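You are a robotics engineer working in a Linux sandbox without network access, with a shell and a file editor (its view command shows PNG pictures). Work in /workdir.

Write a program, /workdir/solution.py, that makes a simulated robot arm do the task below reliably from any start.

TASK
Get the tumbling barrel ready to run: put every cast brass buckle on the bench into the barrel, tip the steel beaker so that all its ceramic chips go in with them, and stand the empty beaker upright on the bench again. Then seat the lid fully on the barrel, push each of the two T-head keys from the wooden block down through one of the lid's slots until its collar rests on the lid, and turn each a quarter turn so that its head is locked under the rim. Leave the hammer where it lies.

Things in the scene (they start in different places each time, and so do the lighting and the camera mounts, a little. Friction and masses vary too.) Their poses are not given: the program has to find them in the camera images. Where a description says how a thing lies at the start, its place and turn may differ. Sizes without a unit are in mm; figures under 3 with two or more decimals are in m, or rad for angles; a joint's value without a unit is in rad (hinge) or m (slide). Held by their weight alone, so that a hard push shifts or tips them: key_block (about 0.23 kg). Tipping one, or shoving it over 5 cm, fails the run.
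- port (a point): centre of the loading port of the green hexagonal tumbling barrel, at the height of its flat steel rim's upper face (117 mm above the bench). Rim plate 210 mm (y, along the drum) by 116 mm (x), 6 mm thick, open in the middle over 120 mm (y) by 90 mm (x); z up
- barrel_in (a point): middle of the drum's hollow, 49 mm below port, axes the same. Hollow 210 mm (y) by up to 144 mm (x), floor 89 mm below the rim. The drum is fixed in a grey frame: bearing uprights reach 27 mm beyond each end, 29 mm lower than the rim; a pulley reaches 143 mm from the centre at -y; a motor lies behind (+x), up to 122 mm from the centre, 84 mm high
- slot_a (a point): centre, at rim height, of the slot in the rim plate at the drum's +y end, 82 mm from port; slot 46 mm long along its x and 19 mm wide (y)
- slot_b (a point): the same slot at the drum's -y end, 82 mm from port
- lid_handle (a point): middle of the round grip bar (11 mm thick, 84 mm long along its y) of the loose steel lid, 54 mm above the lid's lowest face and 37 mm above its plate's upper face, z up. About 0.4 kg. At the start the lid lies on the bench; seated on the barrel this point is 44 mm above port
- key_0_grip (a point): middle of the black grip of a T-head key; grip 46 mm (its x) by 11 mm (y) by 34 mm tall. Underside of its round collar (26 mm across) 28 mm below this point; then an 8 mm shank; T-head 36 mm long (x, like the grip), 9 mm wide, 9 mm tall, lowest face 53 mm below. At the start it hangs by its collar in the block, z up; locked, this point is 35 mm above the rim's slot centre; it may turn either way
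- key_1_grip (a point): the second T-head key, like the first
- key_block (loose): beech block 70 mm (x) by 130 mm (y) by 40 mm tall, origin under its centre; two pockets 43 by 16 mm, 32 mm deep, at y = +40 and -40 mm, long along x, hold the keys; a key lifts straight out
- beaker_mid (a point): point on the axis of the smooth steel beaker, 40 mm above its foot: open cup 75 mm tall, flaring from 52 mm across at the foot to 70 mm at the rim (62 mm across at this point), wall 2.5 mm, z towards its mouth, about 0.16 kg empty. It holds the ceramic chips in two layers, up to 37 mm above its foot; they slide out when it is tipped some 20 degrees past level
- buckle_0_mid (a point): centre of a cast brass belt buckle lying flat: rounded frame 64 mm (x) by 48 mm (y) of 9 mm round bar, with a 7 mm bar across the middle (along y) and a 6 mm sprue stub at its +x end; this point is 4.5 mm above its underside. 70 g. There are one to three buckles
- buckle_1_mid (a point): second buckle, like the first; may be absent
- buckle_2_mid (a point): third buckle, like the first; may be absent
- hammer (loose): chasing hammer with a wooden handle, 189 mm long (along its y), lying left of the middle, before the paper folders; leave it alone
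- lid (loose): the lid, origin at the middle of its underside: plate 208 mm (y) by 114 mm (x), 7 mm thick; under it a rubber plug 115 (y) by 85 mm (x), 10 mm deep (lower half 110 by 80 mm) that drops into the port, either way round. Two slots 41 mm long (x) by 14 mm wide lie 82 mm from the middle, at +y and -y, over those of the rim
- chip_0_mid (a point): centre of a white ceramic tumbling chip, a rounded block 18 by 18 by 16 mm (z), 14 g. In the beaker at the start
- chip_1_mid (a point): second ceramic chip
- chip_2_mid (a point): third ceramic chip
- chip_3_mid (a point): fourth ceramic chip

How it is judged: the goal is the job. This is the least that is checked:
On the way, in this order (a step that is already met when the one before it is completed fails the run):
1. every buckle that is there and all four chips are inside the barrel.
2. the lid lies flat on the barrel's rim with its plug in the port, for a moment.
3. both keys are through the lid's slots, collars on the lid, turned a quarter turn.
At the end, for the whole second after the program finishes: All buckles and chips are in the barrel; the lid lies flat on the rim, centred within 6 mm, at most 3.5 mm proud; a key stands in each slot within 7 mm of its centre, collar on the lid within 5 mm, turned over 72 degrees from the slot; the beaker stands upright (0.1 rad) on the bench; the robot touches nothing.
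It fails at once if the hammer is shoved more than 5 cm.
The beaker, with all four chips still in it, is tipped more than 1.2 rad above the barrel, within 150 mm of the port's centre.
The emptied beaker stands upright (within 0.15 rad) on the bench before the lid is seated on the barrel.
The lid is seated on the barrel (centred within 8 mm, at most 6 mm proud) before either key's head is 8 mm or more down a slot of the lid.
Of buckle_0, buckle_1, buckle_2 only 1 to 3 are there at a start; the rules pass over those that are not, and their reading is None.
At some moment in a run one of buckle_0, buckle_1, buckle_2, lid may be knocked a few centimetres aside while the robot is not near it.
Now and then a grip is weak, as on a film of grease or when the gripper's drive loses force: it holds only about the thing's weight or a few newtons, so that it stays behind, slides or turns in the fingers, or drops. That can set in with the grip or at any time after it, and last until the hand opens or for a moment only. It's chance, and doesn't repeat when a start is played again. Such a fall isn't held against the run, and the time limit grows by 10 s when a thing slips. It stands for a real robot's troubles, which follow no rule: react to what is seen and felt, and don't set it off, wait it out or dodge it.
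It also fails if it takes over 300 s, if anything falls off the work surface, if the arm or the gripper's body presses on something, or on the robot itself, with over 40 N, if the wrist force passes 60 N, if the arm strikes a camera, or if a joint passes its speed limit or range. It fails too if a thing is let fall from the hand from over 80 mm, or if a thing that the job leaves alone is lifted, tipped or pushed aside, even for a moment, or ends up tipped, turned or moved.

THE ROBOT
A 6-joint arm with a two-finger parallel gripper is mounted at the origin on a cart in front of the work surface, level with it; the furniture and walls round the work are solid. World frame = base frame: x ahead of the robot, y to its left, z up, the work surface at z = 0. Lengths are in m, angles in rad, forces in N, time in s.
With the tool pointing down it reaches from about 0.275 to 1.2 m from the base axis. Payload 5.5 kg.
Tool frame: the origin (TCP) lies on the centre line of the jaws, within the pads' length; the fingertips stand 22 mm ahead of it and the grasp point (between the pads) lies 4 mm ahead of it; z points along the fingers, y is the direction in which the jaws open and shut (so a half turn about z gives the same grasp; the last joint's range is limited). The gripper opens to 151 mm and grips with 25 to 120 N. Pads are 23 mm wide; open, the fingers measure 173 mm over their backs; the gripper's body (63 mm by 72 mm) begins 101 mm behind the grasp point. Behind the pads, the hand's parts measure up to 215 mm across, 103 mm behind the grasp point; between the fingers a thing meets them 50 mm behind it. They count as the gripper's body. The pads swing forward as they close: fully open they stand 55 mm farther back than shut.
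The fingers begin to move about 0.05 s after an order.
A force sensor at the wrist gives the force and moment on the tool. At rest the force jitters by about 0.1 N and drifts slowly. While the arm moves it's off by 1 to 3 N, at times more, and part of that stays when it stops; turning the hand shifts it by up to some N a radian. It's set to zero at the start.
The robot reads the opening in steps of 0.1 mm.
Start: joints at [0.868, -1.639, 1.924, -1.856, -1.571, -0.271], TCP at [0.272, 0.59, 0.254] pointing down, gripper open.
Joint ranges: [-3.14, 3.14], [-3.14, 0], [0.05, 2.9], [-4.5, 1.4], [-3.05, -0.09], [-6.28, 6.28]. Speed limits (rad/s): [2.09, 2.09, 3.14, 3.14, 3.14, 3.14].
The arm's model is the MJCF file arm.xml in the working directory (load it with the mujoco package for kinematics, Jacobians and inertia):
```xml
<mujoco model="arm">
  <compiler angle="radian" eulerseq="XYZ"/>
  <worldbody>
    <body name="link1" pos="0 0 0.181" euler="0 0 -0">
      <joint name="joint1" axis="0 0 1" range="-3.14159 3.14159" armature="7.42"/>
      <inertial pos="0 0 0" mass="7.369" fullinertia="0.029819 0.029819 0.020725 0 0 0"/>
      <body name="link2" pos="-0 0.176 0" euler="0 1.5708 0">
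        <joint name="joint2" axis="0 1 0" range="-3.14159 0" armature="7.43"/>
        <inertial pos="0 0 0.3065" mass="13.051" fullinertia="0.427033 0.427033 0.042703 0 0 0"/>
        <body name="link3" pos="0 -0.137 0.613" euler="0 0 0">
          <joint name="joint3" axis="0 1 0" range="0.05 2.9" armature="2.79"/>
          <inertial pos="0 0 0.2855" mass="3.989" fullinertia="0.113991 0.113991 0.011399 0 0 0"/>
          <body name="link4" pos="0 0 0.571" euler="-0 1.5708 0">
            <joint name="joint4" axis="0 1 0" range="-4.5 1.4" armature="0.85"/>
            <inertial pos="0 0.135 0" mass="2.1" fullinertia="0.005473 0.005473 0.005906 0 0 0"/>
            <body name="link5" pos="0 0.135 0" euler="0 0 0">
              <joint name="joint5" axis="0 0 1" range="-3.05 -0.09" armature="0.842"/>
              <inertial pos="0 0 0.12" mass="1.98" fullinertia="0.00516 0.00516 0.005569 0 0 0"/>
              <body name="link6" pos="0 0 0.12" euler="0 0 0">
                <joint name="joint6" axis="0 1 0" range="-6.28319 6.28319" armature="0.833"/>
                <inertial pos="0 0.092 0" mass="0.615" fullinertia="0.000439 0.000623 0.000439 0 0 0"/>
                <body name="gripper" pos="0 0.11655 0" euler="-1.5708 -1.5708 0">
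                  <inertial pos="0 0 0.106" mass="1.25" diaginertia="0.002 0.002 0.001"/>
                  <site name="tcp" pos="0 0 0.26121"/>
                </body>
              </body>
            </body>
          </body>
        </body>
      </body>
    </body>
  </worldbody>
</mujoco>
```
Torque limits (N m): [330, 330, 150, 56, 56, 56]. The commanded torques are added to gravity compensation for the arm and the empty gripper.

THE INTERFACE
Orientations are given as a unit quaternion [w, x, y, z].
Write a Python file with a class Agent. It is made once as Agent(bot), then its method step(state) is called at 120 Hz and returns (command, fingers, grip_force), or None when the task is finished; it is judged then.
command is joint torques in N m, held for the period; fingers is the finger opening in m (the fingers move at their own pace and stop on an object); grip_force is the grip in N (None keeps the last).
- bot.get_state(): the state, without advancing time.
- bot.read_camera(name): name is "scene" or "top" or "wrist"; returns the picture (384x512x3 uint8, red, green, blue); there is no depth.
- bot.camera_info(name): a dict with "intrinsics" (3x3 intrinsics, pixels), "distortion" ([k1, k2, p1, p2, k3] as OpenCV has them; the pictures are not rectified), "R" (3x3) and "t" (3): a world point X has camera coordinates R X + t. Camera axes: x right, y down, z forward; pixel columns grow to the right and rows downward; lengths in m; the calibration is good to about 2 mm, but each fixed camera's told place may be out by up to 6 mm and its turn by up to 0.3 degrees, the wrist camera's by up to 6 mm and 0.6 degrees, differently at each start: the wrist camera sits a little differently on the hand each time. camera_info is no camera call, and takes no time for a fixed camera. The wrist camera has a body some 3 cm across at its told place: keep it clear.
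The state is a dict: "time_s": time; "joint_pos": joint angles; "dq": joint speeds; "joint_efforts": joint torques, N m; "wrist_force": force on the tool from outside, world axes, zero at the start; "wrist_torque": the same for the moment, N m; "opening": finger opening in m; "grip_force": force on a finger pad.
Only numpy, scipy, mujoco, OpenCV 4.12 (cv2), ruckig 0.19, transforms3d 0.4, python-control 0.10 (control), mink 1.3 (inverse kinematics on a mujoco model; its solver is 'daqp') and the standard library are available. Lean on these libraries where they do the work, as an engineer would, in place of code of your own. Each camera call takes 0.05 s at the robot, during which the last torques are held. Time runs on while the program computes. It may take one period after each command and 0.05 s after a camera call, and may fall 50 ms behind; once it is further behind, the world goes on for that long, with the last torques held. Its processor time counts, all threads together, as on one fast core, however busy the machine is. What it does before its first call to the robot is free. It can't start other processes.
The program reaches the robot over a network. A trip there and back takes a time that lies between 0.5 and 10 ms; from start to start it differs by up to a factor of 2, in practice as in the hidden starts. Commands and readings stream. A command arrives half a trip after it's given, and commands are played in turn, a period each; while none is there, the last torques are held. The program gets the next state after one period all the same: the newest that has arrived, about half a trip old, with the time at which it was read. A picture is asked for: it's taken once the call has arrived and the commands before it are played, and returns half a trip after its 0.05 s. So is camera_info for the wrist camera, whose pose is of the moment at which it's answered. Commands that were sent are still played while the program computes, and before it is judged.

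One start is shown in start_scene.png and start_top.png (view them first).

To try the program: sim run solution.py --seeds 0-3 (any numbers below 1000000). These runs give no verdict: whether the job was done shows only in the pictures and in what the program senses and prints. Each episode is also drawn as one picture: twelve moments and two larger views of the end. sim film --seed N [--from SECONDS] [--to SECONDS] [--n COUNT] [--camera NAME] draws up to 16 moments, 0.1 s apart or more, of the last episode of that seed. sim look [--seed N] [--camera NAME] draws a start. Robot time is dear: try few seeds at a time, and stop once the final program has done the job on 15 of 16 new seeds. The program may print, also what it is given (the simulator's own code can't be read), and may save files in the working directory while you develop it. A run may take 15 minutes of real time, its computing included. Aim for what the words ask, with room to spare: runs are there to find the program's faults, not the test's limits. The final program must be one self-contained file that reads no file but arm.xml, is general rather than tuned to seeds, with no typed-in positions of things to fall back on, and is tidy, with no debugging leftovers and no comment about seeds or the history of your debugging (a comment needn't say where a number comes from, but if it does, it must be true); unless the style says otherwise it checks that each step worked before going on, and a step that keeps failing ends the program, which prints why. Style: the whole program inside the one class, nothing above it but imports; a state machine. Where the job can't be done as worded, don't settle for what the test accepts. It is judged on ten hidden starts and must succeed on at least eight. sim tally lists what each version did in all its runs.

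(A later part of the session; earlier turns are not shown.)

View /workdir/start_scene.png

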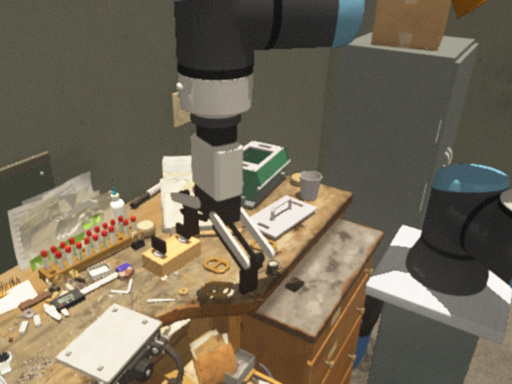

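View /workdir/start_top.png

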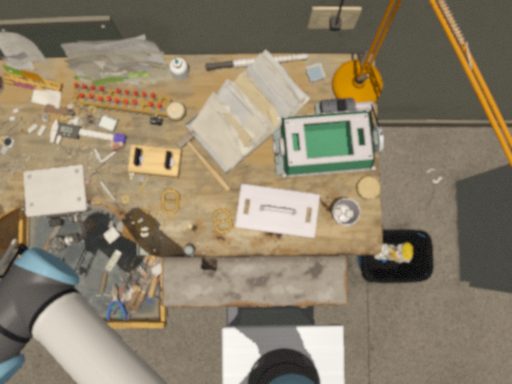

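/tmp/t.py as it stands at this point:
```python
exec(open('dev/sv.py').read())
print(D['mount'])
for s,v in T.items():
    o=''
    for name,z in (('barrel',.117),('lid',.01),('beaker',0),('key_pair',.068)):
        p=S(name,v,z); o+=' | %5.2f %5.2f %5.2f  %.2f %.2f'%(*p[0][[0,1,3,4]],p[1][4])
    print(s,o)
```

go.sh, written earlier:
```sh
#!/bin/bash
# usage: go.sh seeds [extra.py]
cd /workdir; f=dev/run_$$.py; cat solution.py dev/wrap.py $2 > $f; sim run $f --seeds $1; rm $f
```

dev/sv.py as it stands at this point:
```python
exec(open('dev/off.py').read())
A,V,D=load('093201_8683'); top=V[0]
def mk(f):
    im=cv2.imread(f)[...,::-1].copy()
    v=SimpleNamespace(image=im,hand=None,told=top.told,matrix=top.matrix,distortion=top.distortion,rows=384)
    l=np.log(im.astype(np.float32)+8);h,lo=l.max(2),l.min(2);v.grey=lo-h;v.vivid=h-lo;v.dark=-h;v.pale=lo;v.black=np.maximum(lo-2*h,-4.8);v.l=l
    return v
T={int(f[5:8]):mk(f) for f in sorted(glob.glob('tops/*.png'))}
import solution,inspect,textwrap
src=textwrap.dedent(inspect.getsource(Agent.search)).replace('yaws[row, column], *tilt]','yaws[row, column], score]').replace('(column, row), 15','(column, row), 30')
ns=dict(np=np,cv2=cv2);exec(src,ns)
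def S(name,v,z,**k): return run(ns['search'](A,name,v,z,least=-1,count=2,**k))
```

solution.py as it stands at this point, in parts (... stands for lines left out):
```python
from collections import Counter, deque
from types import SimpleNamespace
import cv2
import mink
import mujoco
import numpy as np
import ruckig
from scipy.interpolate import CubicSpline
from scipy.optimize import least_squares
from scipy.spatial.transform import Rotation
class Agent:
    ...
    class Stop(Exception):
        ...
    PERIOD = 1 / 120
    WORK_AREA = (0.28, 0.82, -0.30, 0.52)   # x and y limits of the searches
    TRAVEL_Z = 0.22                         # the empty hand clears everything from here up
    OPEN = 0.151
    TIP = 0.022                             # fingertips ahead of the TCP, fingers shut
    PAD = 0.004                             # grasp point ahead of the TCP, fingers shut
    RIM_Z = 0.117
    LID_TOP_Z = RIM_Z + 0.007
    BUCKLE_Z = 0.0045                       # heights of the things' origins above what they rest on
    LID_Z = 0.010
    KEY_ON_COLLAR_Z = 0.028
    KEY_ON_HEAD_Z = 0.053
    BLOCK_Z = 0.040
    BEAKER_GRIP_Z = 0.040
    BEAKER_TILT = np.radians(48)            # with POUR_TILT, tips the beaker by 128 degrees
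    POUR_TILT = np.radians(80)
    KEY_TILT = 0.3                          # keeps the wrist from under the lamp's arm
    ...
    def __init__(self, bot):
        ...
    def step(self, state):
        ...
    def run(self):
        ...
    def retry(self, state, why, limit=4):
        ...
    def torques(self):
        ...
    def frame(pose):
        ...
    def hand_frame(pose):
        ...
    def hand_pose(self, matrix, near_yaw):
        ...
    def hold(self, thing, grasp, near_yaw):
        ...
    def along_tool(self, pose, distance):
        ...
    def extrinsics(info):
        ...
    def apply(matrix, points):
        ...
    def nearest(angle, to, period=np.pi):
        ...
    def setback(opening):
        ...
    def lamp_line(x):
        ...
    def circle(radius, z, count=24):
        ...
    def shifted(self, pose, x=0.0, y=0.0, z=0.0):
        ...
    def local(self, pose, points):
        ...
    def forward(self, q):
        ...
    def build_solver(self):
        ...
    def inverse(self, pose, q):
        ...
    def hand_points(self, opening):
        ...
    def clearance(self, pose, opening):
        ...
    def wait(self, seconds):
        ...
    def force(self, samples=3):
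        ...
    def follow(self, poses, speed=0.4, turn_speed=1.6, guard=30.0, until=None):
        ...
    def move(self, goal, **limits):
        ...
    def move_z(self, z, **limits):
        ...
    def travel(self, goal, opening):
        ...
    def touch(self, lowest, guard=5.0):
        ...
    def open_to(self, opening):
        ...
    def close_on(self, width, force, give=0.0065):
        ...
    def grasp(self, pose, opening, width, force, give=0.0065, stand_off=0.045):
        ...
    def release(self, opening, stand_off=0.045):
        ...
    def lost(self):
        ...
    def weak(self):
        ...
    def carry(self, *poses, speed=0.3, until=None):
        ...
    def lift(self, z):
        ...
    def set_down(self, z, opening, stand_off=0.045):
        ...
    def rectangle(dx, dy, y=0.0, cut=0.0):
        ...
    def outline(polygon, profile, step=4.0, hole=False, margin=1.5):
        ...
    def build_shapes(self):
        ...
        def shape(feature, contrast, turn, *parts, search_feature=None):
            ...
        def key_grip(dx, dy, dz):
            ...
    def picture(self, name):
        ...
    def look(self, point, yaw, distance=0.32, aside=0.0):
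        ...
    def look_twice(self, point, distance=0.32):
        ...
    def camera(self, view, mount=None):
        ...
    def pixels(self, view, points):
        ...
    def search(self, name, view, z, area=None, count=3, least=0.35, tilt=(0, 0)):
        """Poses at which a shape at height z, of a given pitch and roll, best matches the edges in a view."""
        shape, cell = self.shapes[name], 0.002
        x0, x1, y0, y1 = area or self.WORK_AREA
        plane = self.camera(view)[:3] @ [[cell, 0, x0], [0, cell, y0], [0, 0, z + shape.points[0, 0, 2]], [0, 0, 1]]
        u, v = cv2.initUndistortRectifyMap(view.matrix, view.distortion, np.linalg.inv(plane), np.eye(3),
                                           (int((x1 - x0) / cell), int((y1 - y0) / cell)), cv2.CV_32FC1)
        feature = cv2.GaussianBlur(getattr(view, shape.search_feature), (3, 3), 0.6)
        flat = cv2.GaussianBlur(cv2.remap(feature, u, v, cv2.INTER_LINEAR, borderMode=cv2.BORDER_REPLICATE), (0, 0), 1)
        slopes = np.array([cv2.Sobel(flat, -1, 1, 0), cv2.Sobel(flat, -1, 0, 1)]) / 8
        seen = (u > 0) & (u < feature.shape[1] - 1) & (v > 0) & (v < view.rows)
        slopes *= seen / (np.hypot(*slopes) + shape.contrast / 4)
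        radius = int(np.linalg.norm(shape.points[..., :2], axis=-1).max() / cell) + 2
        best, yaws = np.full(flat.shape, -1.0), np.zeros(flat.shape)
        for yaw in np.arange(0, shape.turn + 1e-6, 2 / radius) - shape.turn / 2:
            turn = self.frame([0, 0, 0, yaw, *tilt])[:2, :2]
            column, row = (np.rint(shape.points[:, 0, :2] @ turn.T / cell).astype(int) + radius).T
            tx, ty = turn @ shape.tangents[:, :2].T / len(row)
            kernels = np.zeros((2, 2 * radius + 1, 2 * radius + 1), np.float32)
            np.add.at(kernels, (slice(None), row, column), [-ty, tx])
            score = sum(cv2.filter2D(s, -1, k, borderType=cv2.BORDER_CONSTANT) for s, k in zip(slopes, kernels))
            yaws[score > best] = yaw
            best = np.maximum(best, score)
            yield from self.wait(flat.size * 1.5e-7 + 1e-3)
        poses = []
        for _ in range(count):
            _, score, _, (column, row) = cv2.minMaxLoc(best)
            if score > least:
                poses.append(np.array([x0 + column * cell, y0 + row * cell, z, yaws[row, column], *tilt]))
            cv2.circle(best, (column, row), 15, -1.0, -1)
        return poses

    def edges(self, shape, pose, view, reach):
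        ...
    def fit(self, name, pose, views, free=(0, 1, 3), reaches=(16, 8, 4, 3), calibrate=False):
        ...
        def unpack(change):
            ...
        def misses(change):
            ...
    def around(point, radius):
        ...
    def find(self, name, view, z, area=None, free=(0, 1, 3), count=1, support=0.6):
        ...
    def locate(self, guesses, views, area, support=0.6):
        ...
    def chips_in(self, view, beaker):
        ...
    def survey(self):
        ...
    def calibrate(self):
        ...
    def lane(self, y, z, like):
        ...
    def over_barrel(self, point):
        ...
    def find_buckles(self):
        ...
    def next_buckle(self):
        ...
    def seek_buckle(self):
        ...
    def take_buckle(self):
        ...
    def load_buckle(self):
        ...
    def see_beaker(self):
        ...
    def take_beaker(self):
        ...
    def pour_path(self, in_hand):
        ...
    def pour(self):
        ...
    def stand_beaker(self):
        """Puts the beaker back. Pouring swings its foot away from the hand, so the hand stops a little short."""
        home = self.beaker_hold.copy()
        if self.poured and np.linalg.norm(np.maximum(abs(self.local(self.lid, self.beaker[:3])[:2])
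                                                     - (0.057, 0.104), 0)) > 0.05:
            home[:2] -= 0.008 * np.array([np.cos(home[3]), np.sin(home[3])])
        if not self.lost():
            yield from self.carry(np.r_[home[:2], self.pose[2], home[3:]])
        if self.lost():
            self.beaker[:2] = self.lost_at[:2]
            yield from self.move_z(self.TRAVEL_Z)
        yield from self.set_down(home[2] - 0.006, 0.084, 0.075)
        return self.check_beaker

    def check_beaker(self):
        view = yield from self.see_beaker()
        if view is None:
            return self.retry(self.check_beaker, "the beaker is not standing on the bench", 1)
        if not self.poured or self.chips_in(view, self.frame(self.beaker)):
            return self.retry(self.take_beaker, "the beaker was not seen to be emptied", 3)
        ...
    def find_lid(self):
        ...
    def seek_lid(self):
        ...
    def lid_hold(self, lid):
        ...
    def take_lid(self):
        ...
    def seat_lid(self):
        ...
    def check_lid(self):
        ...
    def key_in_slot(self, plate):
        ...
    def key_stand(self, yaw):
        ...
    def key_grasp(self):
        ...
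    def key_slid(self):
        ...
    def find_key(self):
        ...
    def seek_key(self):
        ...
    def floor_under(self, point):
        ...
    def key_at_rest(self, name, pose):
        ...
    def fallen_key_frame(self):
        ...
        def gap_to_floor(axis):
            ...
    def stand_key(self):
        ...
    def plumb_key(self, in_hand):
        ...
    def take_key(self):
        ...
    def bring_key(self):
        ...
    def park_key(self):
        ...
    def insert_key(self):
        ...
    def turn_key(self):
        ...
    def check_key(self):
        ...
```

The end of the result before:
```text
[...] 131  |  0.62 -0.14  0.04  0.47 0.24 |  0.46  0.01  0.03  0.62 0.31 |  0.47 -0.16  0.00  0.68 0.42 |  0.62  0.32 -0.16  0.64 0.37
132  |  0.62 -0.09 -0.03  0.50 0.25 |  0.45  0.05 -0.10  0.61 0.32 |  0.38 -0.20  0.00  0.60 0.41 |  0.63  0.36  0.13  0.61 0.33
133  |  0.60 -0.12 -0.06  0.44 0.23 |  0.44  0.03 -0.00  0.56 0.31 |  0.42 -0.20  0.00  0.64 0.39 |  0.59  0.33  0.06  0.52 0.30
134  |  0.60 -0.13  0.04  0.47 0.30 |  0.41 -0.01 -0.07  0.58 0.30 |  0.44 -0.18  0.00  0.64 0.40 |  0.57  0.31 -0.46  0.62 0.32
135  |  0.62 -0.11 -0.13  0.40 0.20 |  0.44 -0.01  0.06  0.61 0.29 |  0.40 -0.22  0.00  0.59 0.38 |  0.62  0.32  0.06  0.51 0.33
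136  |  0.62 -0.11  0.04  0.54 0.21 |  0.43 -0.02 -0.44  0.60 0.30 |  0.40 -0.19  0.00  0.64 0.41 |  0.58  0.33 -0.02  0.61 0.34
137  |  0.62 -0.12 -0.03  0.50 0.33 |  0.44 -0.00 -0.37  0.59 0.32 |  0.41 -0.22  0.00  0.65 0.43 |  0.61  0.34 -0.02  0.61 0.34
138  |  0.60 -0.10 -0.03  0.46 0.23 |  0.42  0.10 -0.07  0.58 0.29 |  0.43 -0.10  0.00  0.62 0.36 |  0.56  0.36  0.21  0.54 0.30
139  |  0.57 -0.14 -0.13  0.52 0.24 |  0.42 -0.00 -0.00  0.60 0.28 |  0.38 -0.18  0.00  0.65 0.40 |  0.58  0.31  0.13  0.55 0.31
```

```bash
cd /workdir && cp solution.py dev/v3.py && cat > dev/x_look.py <<'E'
VERBOSE=True
_W=Agent
class Agent(_W):
    def search(s,name,view,z,area=None,count=3,least=0.35,tilt=(0,0)):
        return super().search(name,view,z,area,count,0.25 if view.hand is None else least,tilt)
    def redirect(s,state):
        if state is not None and state.__name__=='next_buckle': return s.looks
        return state
    def looks(s):
        for b in s.buckles[:1]:
            v=yield from s.look(b,np.pi); print((yield from s.find("buckle", v, s.BUCKLE_Z, s.around(b, 0.08), support=0.8)))
        print((yield from s.see_beaker()) is not None)
        print((yield from s.find_lid()).__name__)
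        for s.locked in (0,1):
            print(s.keys[s.locked]); print((yield from s.find_key()).__name__)
        return None
E
dev/go.sh 100,103 dev/x_look.py
```

```text
seed 100: ran (26.18 s)
  peaks (forces smoothed over 0.04 s; joint_speed as a share of its limit): {'wrist_N': 2.24, 'joint_speed': 0.51}
  printed:
       15.0 fit barrel [ 0.6077 -0.1263  0.117  -0.0607  0.      0.    ] 0.50
       15.2 fit barrel [ 0.6117 -0.127   0.117  -0.0552  0.      0.    ] 0.49
    15.2 s: the views of the barrel disagree; going to calibrate
       24.4 fit barrel [ 0.6117 -0.1271  0.117  -0.0551  0.      0.    ] 0.53
       24.6 fit barrel [ 0.6117 -0.127   0.117  -0.0556  0.      0.    ] 0.51
    STOPPED in calibrate the views of the barrel disagree (2 times)
    id 095953_9087 survey@0 calibrate@6 calibrate@15
seed 103: ran (35.37 s)
  peaks (forces smoothed over 0.04 s; joint_speed as a share of its limit): {'wrist_N': 2.26, 'joint_speed': 0.51}
  printed:
       14.9 fit barrel [ 0.6008 -0.0973  0.117  -0.0811  0.      0.    ] 0.69
       15.1 fit barrel [ 0.6045 -0.0957  0.117  -0.0796  0.      0.    ] 0.78
       17.4 fit buckle [0.4517 0.2761 0.0045 0.8209 0.     0.    ] 0.99
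       19.7 fit buckle [0.4517 0.2765 0.0045 0.8243 0.     0.    ] 0.99
       22.3 fit buckle [0.4517 0.2762 0.0045 0.82   0.     0.    ] 0.99
    [array([0.4517, 0.2762, 0.0045, 0.82  , 0.    , 0.    ])]
       26.6 fit beaker [ 0.4263 -0.2074  0.      0.      0.      0.    ] 1.00
    True
       29.2 fit lid [0.4319 0.0376 0.01   0.4275 0.     0.    ] 0.96
    take_lid
    [0.5791 0.3196 0.068  0.2811 0.     0.    ]
    seek_key
    [0.5569 0.3964 0.068  0.2811 0.     0.    ]
    seek_key
    DONE
    id 095952_9112 survey@0 calibrate@6 find_buckles@15 looks@20
seed 100 drawn, picture: /workdir/pics/film_38_100.png
seed 103 drawn, picture: /workdir/pics/film_38_103.png
2 run
```

```bash
cd /workdir && cat > /tmp/t.py <<'E'
exec(open('dev/off.py').read())
A,V,D=load('095952_9112'); B,W,_=load('095953_9087')
g=lambda f:cv2.cvtColor(np.uint8(np.clip((f+1.0)*255,0,255)),cv2.COLOR_GRAY2RGB)
b=lambda f:cv2.cvtColor(np.uint8(np.clip((f+5)*100,0,255)),cv2.COLOR_GRAY2RGB)
m=np.vstack([np.hstack([V[-2].image,V[-1].image,b(V[-1].black)]),np.hstack([W[2].image,g(W[2].grey),g(V[2].grey)])])
cv2.imwrite('/tmp/a.png',m[...,::-1])
E
python3 /tmp/t.py
```

View /tmp/a.png

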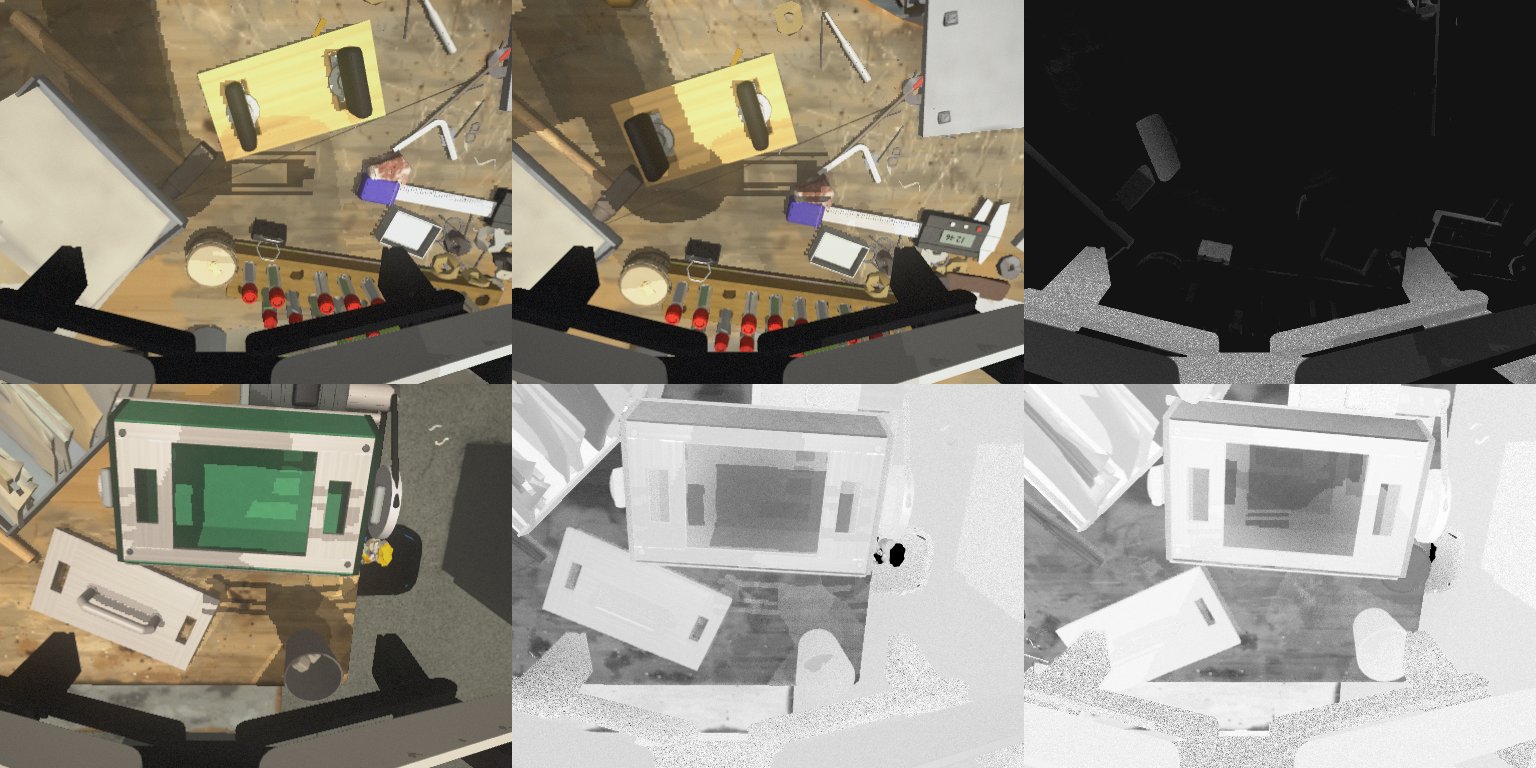

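```bash
cd /workdir && mkdir -p wr && for s in $(seq 100 139); do p=$(sim look --seed $s --camera wrist | awk '{print $2}'); mv $p wr/$s.png; done; python3 -c "
import cv2,numpy as np
for d,sl in (('wr',np.s_[:,:]),('tops',np.s_[80:280,100:400])):
    t=[cv2.resize(cv2.imread('%s/%d.png'%(d,s))[sl],(192,140),interpolation=cv2.INTER_AREA) for s in range(100,140)]
    cv2.imwrite('/tmp/%s.png'%d,np.vstack([np.hstack(t[i:i+8]) for i in range(0,40,8)]))
"
```

View /tmp/wr.png

View /tmp/tops.png

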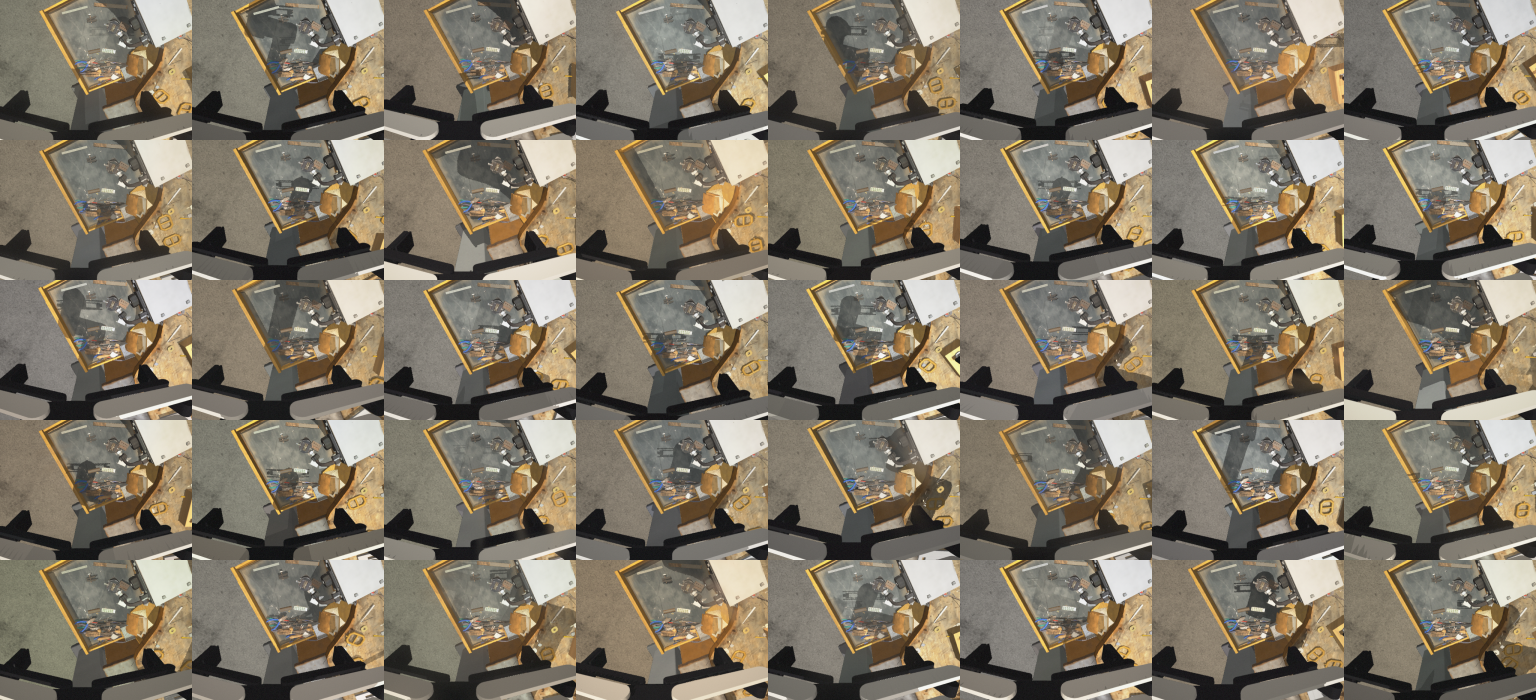

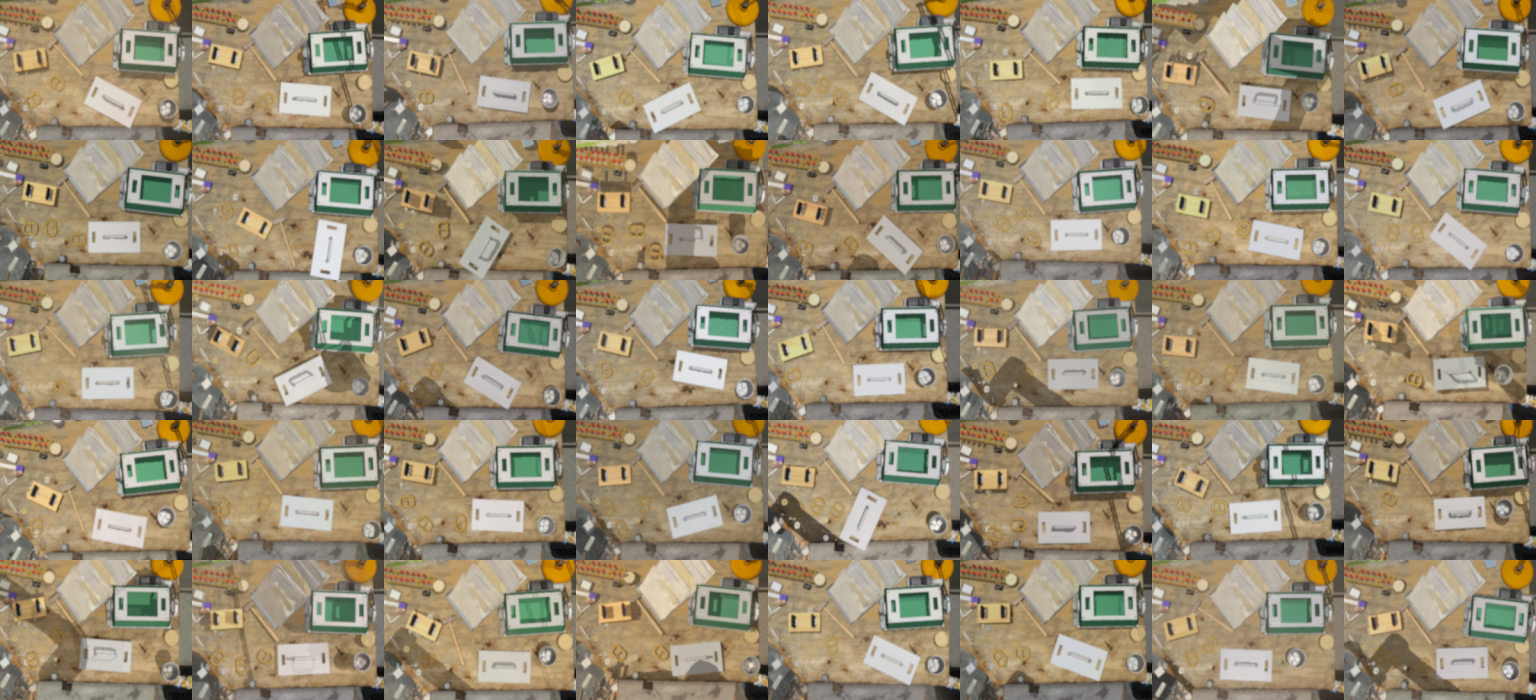

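```bash
cd /workdir && cat > dev/feat.py <<'E'
exec(open('dev/off.py').read())
F=dict(grey=lambda l:l.min(2)-l.max(2),RG=lambda l:l[...,0]-l[...,1],BG=lambda l:l[...,2]-l[...,1],BR=lambda l:l[...,2]-l[...,0],
 vivid=lambda l:l.max(2)-l.min(2),RB=lambda l:l[...,0]-l[...,2],YB=lambda l:(l[...,0]+l[...,1])/2-l[...,2],BY=lambda l:l[...,2]-(l[...,0]+l[...,1])/2,
 M=lambda l:(l[...,0]+l[...,2])/2-l[...,1])
def setf(V,k):
    for v in V: v.f=np.ascontiguousarray(F[k](np.log(v.image.astype(np.float32)+8)))
def use(A,name,c): A.shapes[name].feature=A.shapes[name].search_feature='f'; A.shapes[name].contrast=c
tags=[f[7:-4] for f in sorted(glob.glob('data/r_*.pkl'))]
E
cat > /tmp/t.py <<'E'
exec(open('dev/feat.py').read())
seen=set()
for tag in tags:
    A,V,D=load(tag); key=tuple(np.round(D['barrel'][:2],3))
    C=[v for v in V if v.st=='calibrate'][:5]
    if len(C)<5 or key in seen or 'm0' not in D: continue
    seen.add(key); o=tag; ref=None
    for k,c in (('grey',.15),('RG',.15),('RG',.1),('M',.1)):
        setf(C,k);use(A,'barrel',c);A.mount=D['m0']
        r=run(A.find('barrel',C[1],.117,A.around(D['barrel'],.16),support=.2))
        p,s=run(A.fit('barrel',r[0],C,reaches=(18,12,8,4,3,3),calibrate=True))
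        if ref is None: ref=p,A.mount
        o+=' | %s %.2f %s %s'%(k,s,np.round((p-ref[0])[[0,1,3]]*1e3,1),np.round((A.mount-ref[1])[:3,3]*1e3,1))
    print(o)
E
python3 /tmp/t.py
```

```bash
cd /workdir && cat > /tmp/t2.py <<'E'
exec(open('dev/feat.py').read())
# key candidates: rank/score of the true key under different search features
import inspect,textwrap
src=textwrap.dedent(inspect.getsource(Agent.search)).replace('yaws[row, column], *tilt]','yaws[row, column], score]')
ns=dict(np=np,cv2=cv2);exec(src,ns)
for tag in tags:
    A,V,D=load(tag)
    for v in [v for v in V if v.st=='find_key'][:2]+[v for v in V if v.st=='looks'][-2:]:
        c=np.linalg.inv(A.camera(v)); ray=c[:3,:3]@(0,-.22,1); g=c[:3,3]+ray*.27/ray[2]
        if abs(g[2]-.068)>.003: continue
        raw=v.pale+2*v.dark; o='%s %.0f med %.2f'%(tag,v.t,np.median(raw))
        for nm,f in (('fix',v.black),('rel',np.maximum(raw,np.median(raw))),('raw',raw),('dark',v.dark)):
            v.f=f;A.shapes['key'].search_feature='f'
            P=run(ns['search'](A,'key',v,.068,A.around(g,.055),2,-1))
            p,s=run(A.fit('key',np.r_[P[0][:4],0,0],[v],reaches=(6,4,3)))
            o+=' | %s %.2f %.2f fit %.2f d%.0f'%(nm,P[0][4],P[1][4],s,1e3*np.linalg.norm(p[:2]-g[:2]))
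        print(o)
E
python3 /tmp/t2.py
```

```text
Traceback (most recent call last):
  File "/tmp/t.py", line 4, in <module>
    A,V,D=load(tag); key=tuple(np.round(D['barrel'][:2],3))
                                        ~~~~~~~~~~~^^^^
TypeError: 'NoneType' object is not subscriptable
```

```bash
cd /workdir && sed -i "s/^tags=.*/tags=[f[7:-4] for f in sorted(glob.glob('data\/r_*.pkl')) if pickle.load(open(f,'rb'))['barrel'] is not None]/" dev/feat.py && python3 /tmp/t.py; sed -i 's/g=c\[:3,3\]+ray\*.27\/ray\[2\]/g=c[:3,3]-ray*.27\/ray[2]/' /tmp/t2.py; python3 /tmp/t2.py
```

```text
083152_8328 | grey 0.83 [0. 0. 0.] [0. 0. 0.] | RG 0.97 [-0.  -0.1 -0.1] [-0.1  0.9 -0.2] | RG 1.00 [-0.1 -0.1 -0.3] [ 0.1  0.9 -0.2] | M 1.00 [-0.1 -0.1 -0.4] [ 0.1  0.9 -0.1]
083716_8328 | grey 0.96 [0. 0. 0.] [0. 0. 0.] | RG 1.00 [-0.  -0.1  0. ] [-0.4  0.1 -0.4] | RG 1.00 [-0.  -0.1  0. ] [-0.4  0.1 -0.4] | M 1.00 [-0.  -0.1  0. ] [-0.3  0.2 -0.5]
084150_8329 | grey 0.98 [0. 0. 0.] [0. 0. 0.] | RG 1.00 [ 0.  -0.1  0.4] [ 0.1  0.1 -0.4] | RG 1.00 [ 0.  -0.1  0.4] [ 0.1  0.1 -0.4] | M 1.00 [ 0.1 -0.1  0.5] [ 0.2  0.1 -0.4]
084528_8328 | grey 1.00 [0. 0. 0.] [0. 0. 0.] | RG 1.00 [-0.  -0.   0.1] [-0.3 -0.1 -0.1] | RG 1.00 [-0.  -0.   0.1] [-0.3 -0.1 -0.1] | M 1.00 [ 0.  -0.   0.1] [-0.1 -0.1 -0.1]
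084528_8330 | grey 0.96 [0. 0. 0.] [0. 0. 0.] | RG 0.99 [-0.  -0.1  0.2] [ 0.   0.3 -0.3] | RG 1.00 [-0.  -0.1  0.2] [ 0.   0.3 -0.3] | M 1.00 [ 0.  -0.2  0.3] [ 0.2  0.3 -0.4]
084528_8332 | grey 0.98 [0. 0. 0.] [0. 0. 0.] | RG 0.99 [ 0.1 -0.1  0.7] [ 0.6  0.1 -0.3] | RG 1.00 [ 0.1 -0.1  0.7] [ 0.6  0.1 -0.3] | M 1.00 [ 0.1 -0.1  0.7] [ 0.6  0.2 -0.3]
090816_8324 | grey 0.99 [0. 0. 0.] [0. 0. 0.] | RG 1.00 [ 0.  -0.1  0.7] [ 0.2  0.1 -0.2] | RG 1.00 [ 0.  -0.1  0.7] [ 0.2  0.1 -0.2] | M 1.00 [ 0.  -0.1  0.7] [ 0.3  0.1 -0.1]
090816_8330 | grey 0.98 [0. 0. 0.] [0. 0. 0.] | RG 1.00 [ 0.1 -0.   0.3] [ 0.6 -0.1 -0.2] | RG 1.00 [ 0.1 -0.   0.3] [ 0.6 -0.1 -0.2] | M 1.00 [ 0.1 -0.1  0.4] [ 0.8 -0.  -0.2]
090816_8332 | grey 0.93 [0. 0. 0.] [0. 0. 0.] | RG 1.00 [ 0.  -0.2  0.6] [ 0.2  0.4 -0.5] | RG 1.00 [ 0.  -0.2  0.6] [ 0.2  0.4 -0.5] | M 1.00 [ 0.1 -0.2  0.8] [ 0.4  0.5 -0.5]
090816_8333 | grey 0.98 [0. 0. 0.] [0. 0. 0.] | RG 1.00 [-0.  -0.   0.1] [-0.2  0.2 -0.1] | RG 1.00 [-0.  -0.   0.1] [-0.2  0.2 -0.1] | M 1.00 [-0.  -0.1  0.2] [-0.2  0.3 -0.2]
093202_8852 | grey 0.99 [0. 0. 0.] [0. 0. 0.] | RG 0.99 [ 0. -0.  0.] [ 0.1 -0.  -0.1] | RG 0.99 [ 0. -0.  0.] [ 0.1 -0.  -0.1] | M 0.99 [ 0.  -0.1  0.1] [ 0.3  0.1 -0.1]
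093202_9138 | grey 0.96 [0. 0. 0.] [0. 0. 0.] | RG 0.99 [ 0.  -0.1  0.4] [ 0.5 -0.  -0.3] | RG 1.00 [ 0.  -0.1  0.4] [ 0.4 -0.  -0.3] | M 1.00 [ 0.1 -0.1  0.5] [ 0.6  0.1 -0.4]
095952_9112 | grey 0.78 [0. 0. 0.] [0. 0. 0.] | RG 0.87 [-0.   0.   0.1] [-0.6 -0.1 -0.1] | RG 0.95 [-0.   0.1  0.1] [-0.6 -0.3 -0. ] | M 0.93 [-0.   0.1  0.2] [-0.6 -0.3  0. ]
095953_9087 | grey 0.49 [0. 0. 0.] [0. 0. 0.] | RG 0.92 [-0.2 -0.2 -0.8] [-1.1  0.4 -0.7] | RG 0.99 [-0.2 -0.1 -0.5] [-1.   0.3 -0.5] | M 0.97 [-0.2 -0.1 -0.5] [-0.8  0.2 -0.5]
090816_8324 34 med -5.35 | fix 0.76 0.26 fit 1.00 d4 | rel 0.81 0.49 fit 1.00 d4 | raw 0.82 0.61 fit 1.00 d4 | dark 0.79 0.60 fit 1.00 d4
090816_8330 34 med -5.32 | fix 0.51 0.16 fit 1.00 d6 | rel 0.69 0.52 fit 1.00 d6 | raw 0.72 0.65 fit 1.00 d6 | dark 0.67 0.63 fit 1.00 d6
090816_8332 34 med -5.52 | fix 0.73 0.24 fit 1.00 d5 | rel 0.81 0.45 fit 1.00 d5 | raw 0.83 0.64 fit 1.00 d5 | dark 0.79 0.57 fit 1.00 d5
090816_8333 34 med -5.45 | fix 0.63 0.23 fit 1.00 d10 | rel 0.75 0.49 fit 1.00 d10 | raw 0.78 0.57 fit 1.00 d10 | dark 0.73 0.55 fit 1.00 d10
091444_8324 34 med -5.35 | fix 0.76 0.26 fit 1.00 d4 | rel 0.81 0.49 fit 1.00 d4 | raw 0.82 0.61 fit 1.00 d4 | dark 0.79 0.60 fit 1.00 d4
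091444_8330 34 med -5.32 | fix 0.51 0.16 fit 1.00 d6 | rel 0.69 0.52 fit 1.00 d6 | raw 0.72 0.65 fit 1.00 d6 | dark 0.67 0.63 fit 1.00 d6
091444_8332 34 med -5.52 | fix 0.73 0.24 fit 1.00 d5 | rel 0.81 0.45 fit 1.00 d5 | raw 0.83 0.64 fit 1.00 d5 | dark 0.79 0.57 fit 1.00 d5
091444_8332 39 med -5.52 | fix 0.75 0.24 fit 1.00 d0 | rel 0.83 0.46 fit 1.00 d0 | raw 0.85 0.64 fit 1.00 d0 | dark 0.81 0.58 fit 1.00 d0
091444_8333 34 med -5.45 | fix 0.63 0.23 fit 1.00 d10 | rel 0.75 0.49 fit 1.00 d10 | raw 0.78 0.57 fit 1.00 d10 | dark 0.73 0.55 fit 1.00 d10
091855_8332 34 med -5.52 | fix 0.73 0.24 fit 1.00 d5 | rel 0.81 0.46 fit 1.00 d5 | raw 0.83 0.64 fit 1.00 d5 | dark 0.79 0.57 fit 1.00 d5
091855_8333 34 med -5.45 | fix 0.63 0.22 fit 1.00 d10 | rel 0.75 0.49 fit 1.00 d10 | raw 0.78 0.57 fit 1.00 d10 | dark 0.73 0.55 fit 1.00 d10
092603_0092 34 med -5.52 | fix 0.73 0.24 fit 1.00 d5 | rel 0.81 0.45 fit 1.00 d5 | raw 0.83 0.64 fit 1.00 d5 | dark 0.79 0.57 fit 1.00 d5
092603_0678 134 med -5.43 | fix 0.74 0.26 fit 1.00 d10 | rel 0.81 0.43 fit 1.00 d10 | raw 0.83 0.44 fit 1.00 d10 | dark 0.80 0.42 fit 1.00 d10
092603_0678 154 med -5.43 | fix 0.74 0.25 fit 1.00 d10 | rel 0.81 0.45 fit 1.00 d10 | raw 0.83 0.49 fit 1.00 d10 | dark 0.80 0.43 fit 1.00 d10
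092603_9409 34 med -5.45 | fix 0.63 0.23 fit 1.00 d9 | rel 0.75 0.49 fit 1.00 d9 | raw 0.78 0.57 fit 1.00 d9 | dark 0.73 0.55 fit 1.00 d9
093201_8683 158 med -5.51 | fix 0.70 0.23 fit 1.00 d2 | rel 0.81 0.49 fit 1.00 d2 | raw 0.83 0.57 fit 1.00 d2 | dark 0.80 0.56 fit 1.00 d2
093201_8683 164 med -5.51 | fix 0.69 0.24 fit 1.00 d5 | rel 0.81 0.47 fit 1.00 d5 | raw 0.83 0.58 fit 1.00 d5 | dark 0.80 0.56 fit 1.00 d5
093202_8852 34 med -5.45 | fix 0.80 0.28 fit 1.00 d9 | rel 0.84 0.55 fit 1.00 d9 | raw 0.85 0.61 fit 1.00 d9 | dark 0.83 0.57 fit 1.00 d9
093202_9138 35 med -5.41 | fix 0.72 0.22 fit 1.00 d10 | rel 0.80 0.45 fit 1.00 d10 | raw 0.82 0.59 fit 1.00 d10 | dark 0.78 0.56 fit 1.00 d10
095952_9112 33 med -5.36 | fix 0.07 0.03 fit 0.06 d65 | rel 0.59 0.30 fit 0.96 d8 | raw 0.69 0.41 fit 0.96 d8 | dark 0.66 0.38 fit 0.96 d8
095952_9112 34 med -5.35 | fix 0.04 0.00 fit 0.13 d54 | rel 0.54 0.32 fit 0.96 d9 | raw 0.67 0.49 fit 0.96 d9 | dark 0.64 0.48 fit 0.96 d9
```

```bash
cd /workdir && cat > /tmp/t.py <<'E'
exec(open('dev/feat.py').read())
import inspect,textwrap,collections
src=textwrap.dedent(inspect.getsource(Agent.search)).replace('yaws[row, column], *tilt]','yaws[row, column], score]')
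ns=dict(np=np,cv2=cv2);exec(src,ns)
casts=dict(none=(1,1,1,0),warm=(1.08,1,.9,6),cool=(.9,1,1.1,6),green=(.93,1,.93,6),mag=(1.07,1,1.07,6))
def var(v,c,k):
    w=SimpleNamespace(**vars(v)); im=np.clip(v.image*np.float32(c[:3])+c[3],0,255).astype(np.float32); w.f=np.ascontiguousarray(F[k](np.log(im+8))); return w
def aim(A,v,z):
    c=np.linalg.inv(A.camera(v)); ray=c[:3,:3]@(0,-.22,1); return c[:3,3]+ray*(z-c[2,3])/ray[2]
jobs=[('lid',('find_lid',),.01,.2,(0,1,3),(('grey',.15),('BG',.1),('BR',.15),('BY',.12))),
      ('beaker',('check_beaker',),0,.13,(0,1),(('grey',.15),('BG',.1),('BR',.15),('BY',.12))),
      ('buckle',('next_buckle',),.0045,.08,(0,1,3),(('vivid',.15),('RB',.15),('YB',.12)))]
import sys
for name,st,z,r,free,fs in jobs:
    res=collections.defaultdict(list)
    for tag in tags:
        A,V,D=load(tag); vs=[v for v in V if v.st in st][:2]
        if tag=='095952_9112': L=[v for v in V if v.st=='looks']; vs=[L[dict(buckle=0,beaker=1,lid=2)[name]]]
        for v in vs:
            ref=None
            for k,c in fs:
                use(A,name,c)
                for cn,cc in casts.items():
                    w=var(v,cc,k); P=run(ns['search'](A,name,w,z,A.around(aim(A,v,z+.04*(name=='beaker')),r),1,-1))[0]
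                    p,s=run(A.fit(name,np.r_[P[:4],0,0],[w],free,reaches=(6,4,3)))
                    if ref is None: ref=p,s
                    if ref[1]>.6: res[k,cn].append((P[4],s,1e3*np.linalg.norm(p[:2]-ref[0][:2])))
    for k,x in res.items(): x=np.array(x); print(name,k,len(x),'score min %.2f share min %.2f mean %.2f dev max %.1f'%(x[:,0].min(),x[:,1].min(),x[:,1].mean(),x[:,2].max()))
res=collections.defaultdict(list)
for tag in tags:
    A,V,D=load(tag); vs=[v for v in V if v.st=='check_lid'][:2]
    if len(vs)<2: continue
    ref=None
    for k,c in (('grey',.1),('RG',.1),('BG',.07),('M',.07)):
        use(A,'lid_slots',c)
        for cn,cc in casts.items():
            p,s=run(A.fit('lid_slots',A.barrel,[var(v,cc,k) for v in vs],(0,1,2,3),(10,6,4,3)))
            if ref is None: ref=p,s
            if ref[1]>.5 and abs(ref[0]-A.barrel)[:3].max()<.004: res[k,cn].append((s,1e3*np.linalg.norm(p[:2]-ref[0][:2]),1e3*(p[2]-.117),*1e3*abs(A.local(A.barrel,p[:3])[:2])))
for k,x in res.items(): x=np.array(x); print('slots',k,len(x),'share min %.2f mean %.2f dev max %.1f dz %.1f..%.1f off %.1f %.1f'%(x[:,0].min(),x[:,0].mean(),x[:,1].max(),x[:,2].min(),x[:,2].max(),x[:,3].max(),x[:,4].max()))
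E
time python3 /tmp/t.py
```

```text
lid ('grey', 'none') 1 score min 0.68 share min 0.96 mean 0.96 dev max 0.0
lid ('grey', 'warm') 1 score min 0.67 share min 0.90 mean 0.90 dev max 0.0
lid ('grey', 'cool') 1 score min 0.15 share min 0.08 mean 0.08 dev max 162.4
lid ('grey', 'green') 1 score min 0.61 share min 0.74 mean 0.74 dev max 0.0
lid ('grey', 'mag') 1 score min 0.66 share min 0.90 mean 0.90 dev max 0.0
lid ('BG', 'none') 1 score min 0.66 share min 0.90 mean 0.90 dev max 0.0
lid ('BG', 'warm') 1 score min 0.64 share min 0.83 mean 0.83 dev max 0.0
lid ('BG', 'cool') 1 score min 0.66 share min 0.88 mean 0.88 dev max 0.0
lid ('BG', 'green') 1 score min 0.65 share min 0.84 mean 0.84 dev max 0.0
lid ('BG', 'mag') 1 score min 0.66 share min 0.87 mean 0.87 dev max 0.0
lid ('BR', 'none') 1 score min 0.68 share min 0.96 mean 0.96 dev max 0.0
lid ('BR', 'warm') 1 score min 0.67 share min 0.90 mean 0.90 dev max 0.0
lid ('BR', 'cool') 1 score min 0.68 share min 0.95 mean 0.95 dev max 0.0
lid ('BR', 'green') 1 score min 0.67 share min 0.91 mean 0.91 dev max 0.0
lid ('BR', 'mag') 1 score min 0.67 share min 0.92 mean 0.92 dev max 0.0
lid ('BY', 'none') 1 score min 0.68 share min 0.97 mean 0.97 dev max 0.0
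lid ('BY', 'warm') 1 score min 0.67 share min 0.90 mean 0.90 dev max 0.0
lid ('BY', 'cool') 1 score min 0.68 share min 0.95 mean 0.95 dev max 0.0
lid ('BY', 'green') 1 score min 0.67 share min 0.91 mean 0.91 dev max 0.0
lid ('BY', 'mag') 1 score min 0.68 share min 0.93 mean 0.93 dev max 0.0
beaker ('grey', 'none') 7 score min 0.71 share min 1.00 mean 1.00 dev max 0.0
beaker ('grey', 'warm') 7 score min 0.70 share min 1.00 mean 1.00 dev max 0.0
beaker ('grey', 'cool') 7 score min 0.51 share min 0.29 mean 0.88 dev max 0.1
beaker ('grey', 'green') 7 score min 0.67 share min 1.00 mean 1.00 dev max 0.0
beaker ('grey', 'mag') 7 score min 0.70 share min 1.00 mean 1.00 dev max 0.0
beaker ('BG', 'none') 7 score min 0.70 share min 1.00 mean 1.00 dev max 0.0
beaker ('BG', 'warm') 7 score min 0.69 share min 1.00 mean 1.00 dev max 0.0
beaker ('BG', 'cool') 7 score min 0.70 share min 1.00 mean 1.00 dev max 0.0
beaker ('BG', 'green') 7 score min 0.69 share min 1.00 mean 1.00 dev max 0.0
beaker ('BG', 'mag') 7 score min 0.69 share min 1.00 mean 1.00 dev max 0.0
beaker ('BR', 'none') 7 score min 0.71 share min 1.00 mean 1.00 dev max 0.0
beaker ('BR', 'warm') 7 score min 0.70 share min 1.00 mean 1.00 dev max 0.0
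beaker ('BR', 'cool') 7 score min 0.70 share min 1.00 mean 1.00 dev max 0.0
beaker ('BR', 'green') 7 score min 0.70 share min 1.00 mean 1.00 dev max 0.0
beaker ('BR', 'mag') 7 score min 0.70 share min 1.00 mean 1.00 dev max 0.0
beaker ('BY', 'none') 7 score min 0.72 share min 1.00 mean 1.00 dev max 0.0
beaker ('BY', 'warm') 7 score min 0.71 share min 1.00 mean 1.00 dev max 0.0
beaker ('BY', 'cool') 7 score min 0.71 share min 1.00 mean 1.00 dev max 0.0
beaker ('BY', 'green') 7 score min 0.71 share min 1.00 mean 1.00 dev max 0.0
beaker ('BY', 'mag') 7 score min 0.71 share min 1.00 mean 1.00 dev max 0.0
buckle ('vivid', 'none') 1 score min 0.75 share min 0.99 mean 0.99 dev max 0.0
buckle ('vivid', 'warm') 1 score min 0.74 share min 0.99 mean 0.99 dev max 0.0
buckle ('vivid', 'cool') 1 score min 0.74 share min 0.99 mean 0.99 dev max 0.0
buckle ('vivid', 'green') 1 score min 0.74 share min 0.99 mean 0.99 dev max 0.0
buckle ('vivid', 'mag') 1 score min 0.74 share min 0.99 mean 0.99 dev max 0.0
buckle ('RB', 'none') 1 score min 0.75 share min 0.99 mean 0.99 dev max 0.0
buckle ('RB', 'warm') 1 score min 0.74 share min 0.99 mean 0.99 dev max 0.0
buckle ('RB', 'cool') 1 score min 0.74 share min 0.99 mean 0.99 dev max 0.0
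buckle ('RB', 'green') 1 score min 0.74 share min 0.99 mean 0.99 dev max 0.0
buckle ('RB', 'mag') 1 score min 0.74 share min 0.99 mean 0.99 dev max 0.0
buckle ('YB', 'none') 1 score min 0.77 share min 0.99 mean 0.99 dev max 0.0
buckle ('YB', 'warm') 1 score min 0.76 share min 0.99 mean 0.99 dev max 0.0
buckle ('YB', 'cool') 1 score min 0.76 share min 0.99 mean 0.99 dev max 0.0
buckle ('YB', 'green') 1 score min 0.76 share min 0.99 mean 0.99 dev max 0.0
buckle ('YB', 'mag') 1 score min 0.76 share min 0.99 mean 0.99 dev max 0.0
slots ('grey', 'none') 18 share min 0.76 mean 0.83 dev max 0.0 dz -2.5..0.6 off 0.6 0.4
slots ('grey', 'warm') 18 share min 0.10 mean 0.44 dev max 36.0 dz -64.9..0.9 off 3.6 35.9
slots ('grey', 'cool') 18 share min 0.76 mean 0.87 dev max 0.3 dz -2.0..0.4 off 0.5 0.3
slots ('grey', 'green') 18 share min 0.78 mean 0.87 dev max 0.2 dz -2.1..0.4 off 0.5 0.4
slots ('grey', 'mag') 18 share min 0.26 mean 0.68 dev max 0.6 dz -3.1..0.8 off 0.7 0.4
slots ('RG', 'none') 18 share min 0.78 mean 0.89 dev max 0.3 dz -1.8..0.3 off 0.5 0.3
slots ('RG', 'warm') 18 share min 0.78 mean 0.89 dev max 0.3 dz -1.8..0.3 off 0.5 0.3
slots ('RG', 'cool') 18 share min 0.78 mean 0.89 dev max 0.3 dz -1.8..0.3 off 0.5 0.3
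slots ('RG', 'green') 18 share min 0.78 mean 0.89 dev max 0.3 dz -1.8..0.3 off 0.5 0.3
slots ('RG', 'mag') 18 share min 0.78 mean 0.89 dev max 0.3 dz -1.8..0.3 off 0.5 0.3
slots ('BG', 'none') 18 share min 0.84 mean 0.91 dev max 0.3 dz -1.6..0.2 off 0.5 0.3
slots ('BG', 'warm') 18 share min 0.79 mean 0.89 dev max 0.3 dz -1.6..0.2 off 0.6 0.3
slots ('BG', 'cool') 18 share min 0.82 mean 0.91 dev max 0.3 dz -1.5..0.2 off 0.6 0.3
slots ('BG', 'green') 18 share min 0.81 mean 0.90 dev max 0.4 dz -1.6..0.2 off 0.6 0.3
slots ('BG', 'mag') 18 share min 0.83 mean 0.91 dev max 0.3 dz -1.5..0.2 off 0.6 0.3
slots ('M', 'none') 18 share min 0.78 mean 0.90 dev max 0.3 dz -1.8..0.2 off 0.5 0.3
slots ('M', 'warm') 18 share min 0.78 mean 0.90 dev max 0.3 dz -1.7..0.2 off 0.5 0.3
slots ('M', 'cool') 18 share min 0.78 mean 0.90 dev max 0.3 dz -1.7..0.2 off 0.5 0.3
slots ('M', 'green') 18 share min 0.79 mean 0.90 dev max 0.3 dz -1.7..0.2 off 0.6 0.3
slots ('M', 'mag') 18 share min 0.78 mean 0.90 dev max 0.3 dz -1.7..0.2 off 0.5 0.3

real	0m59.602s
user	0m59.661s
sys	0m0.647s
```

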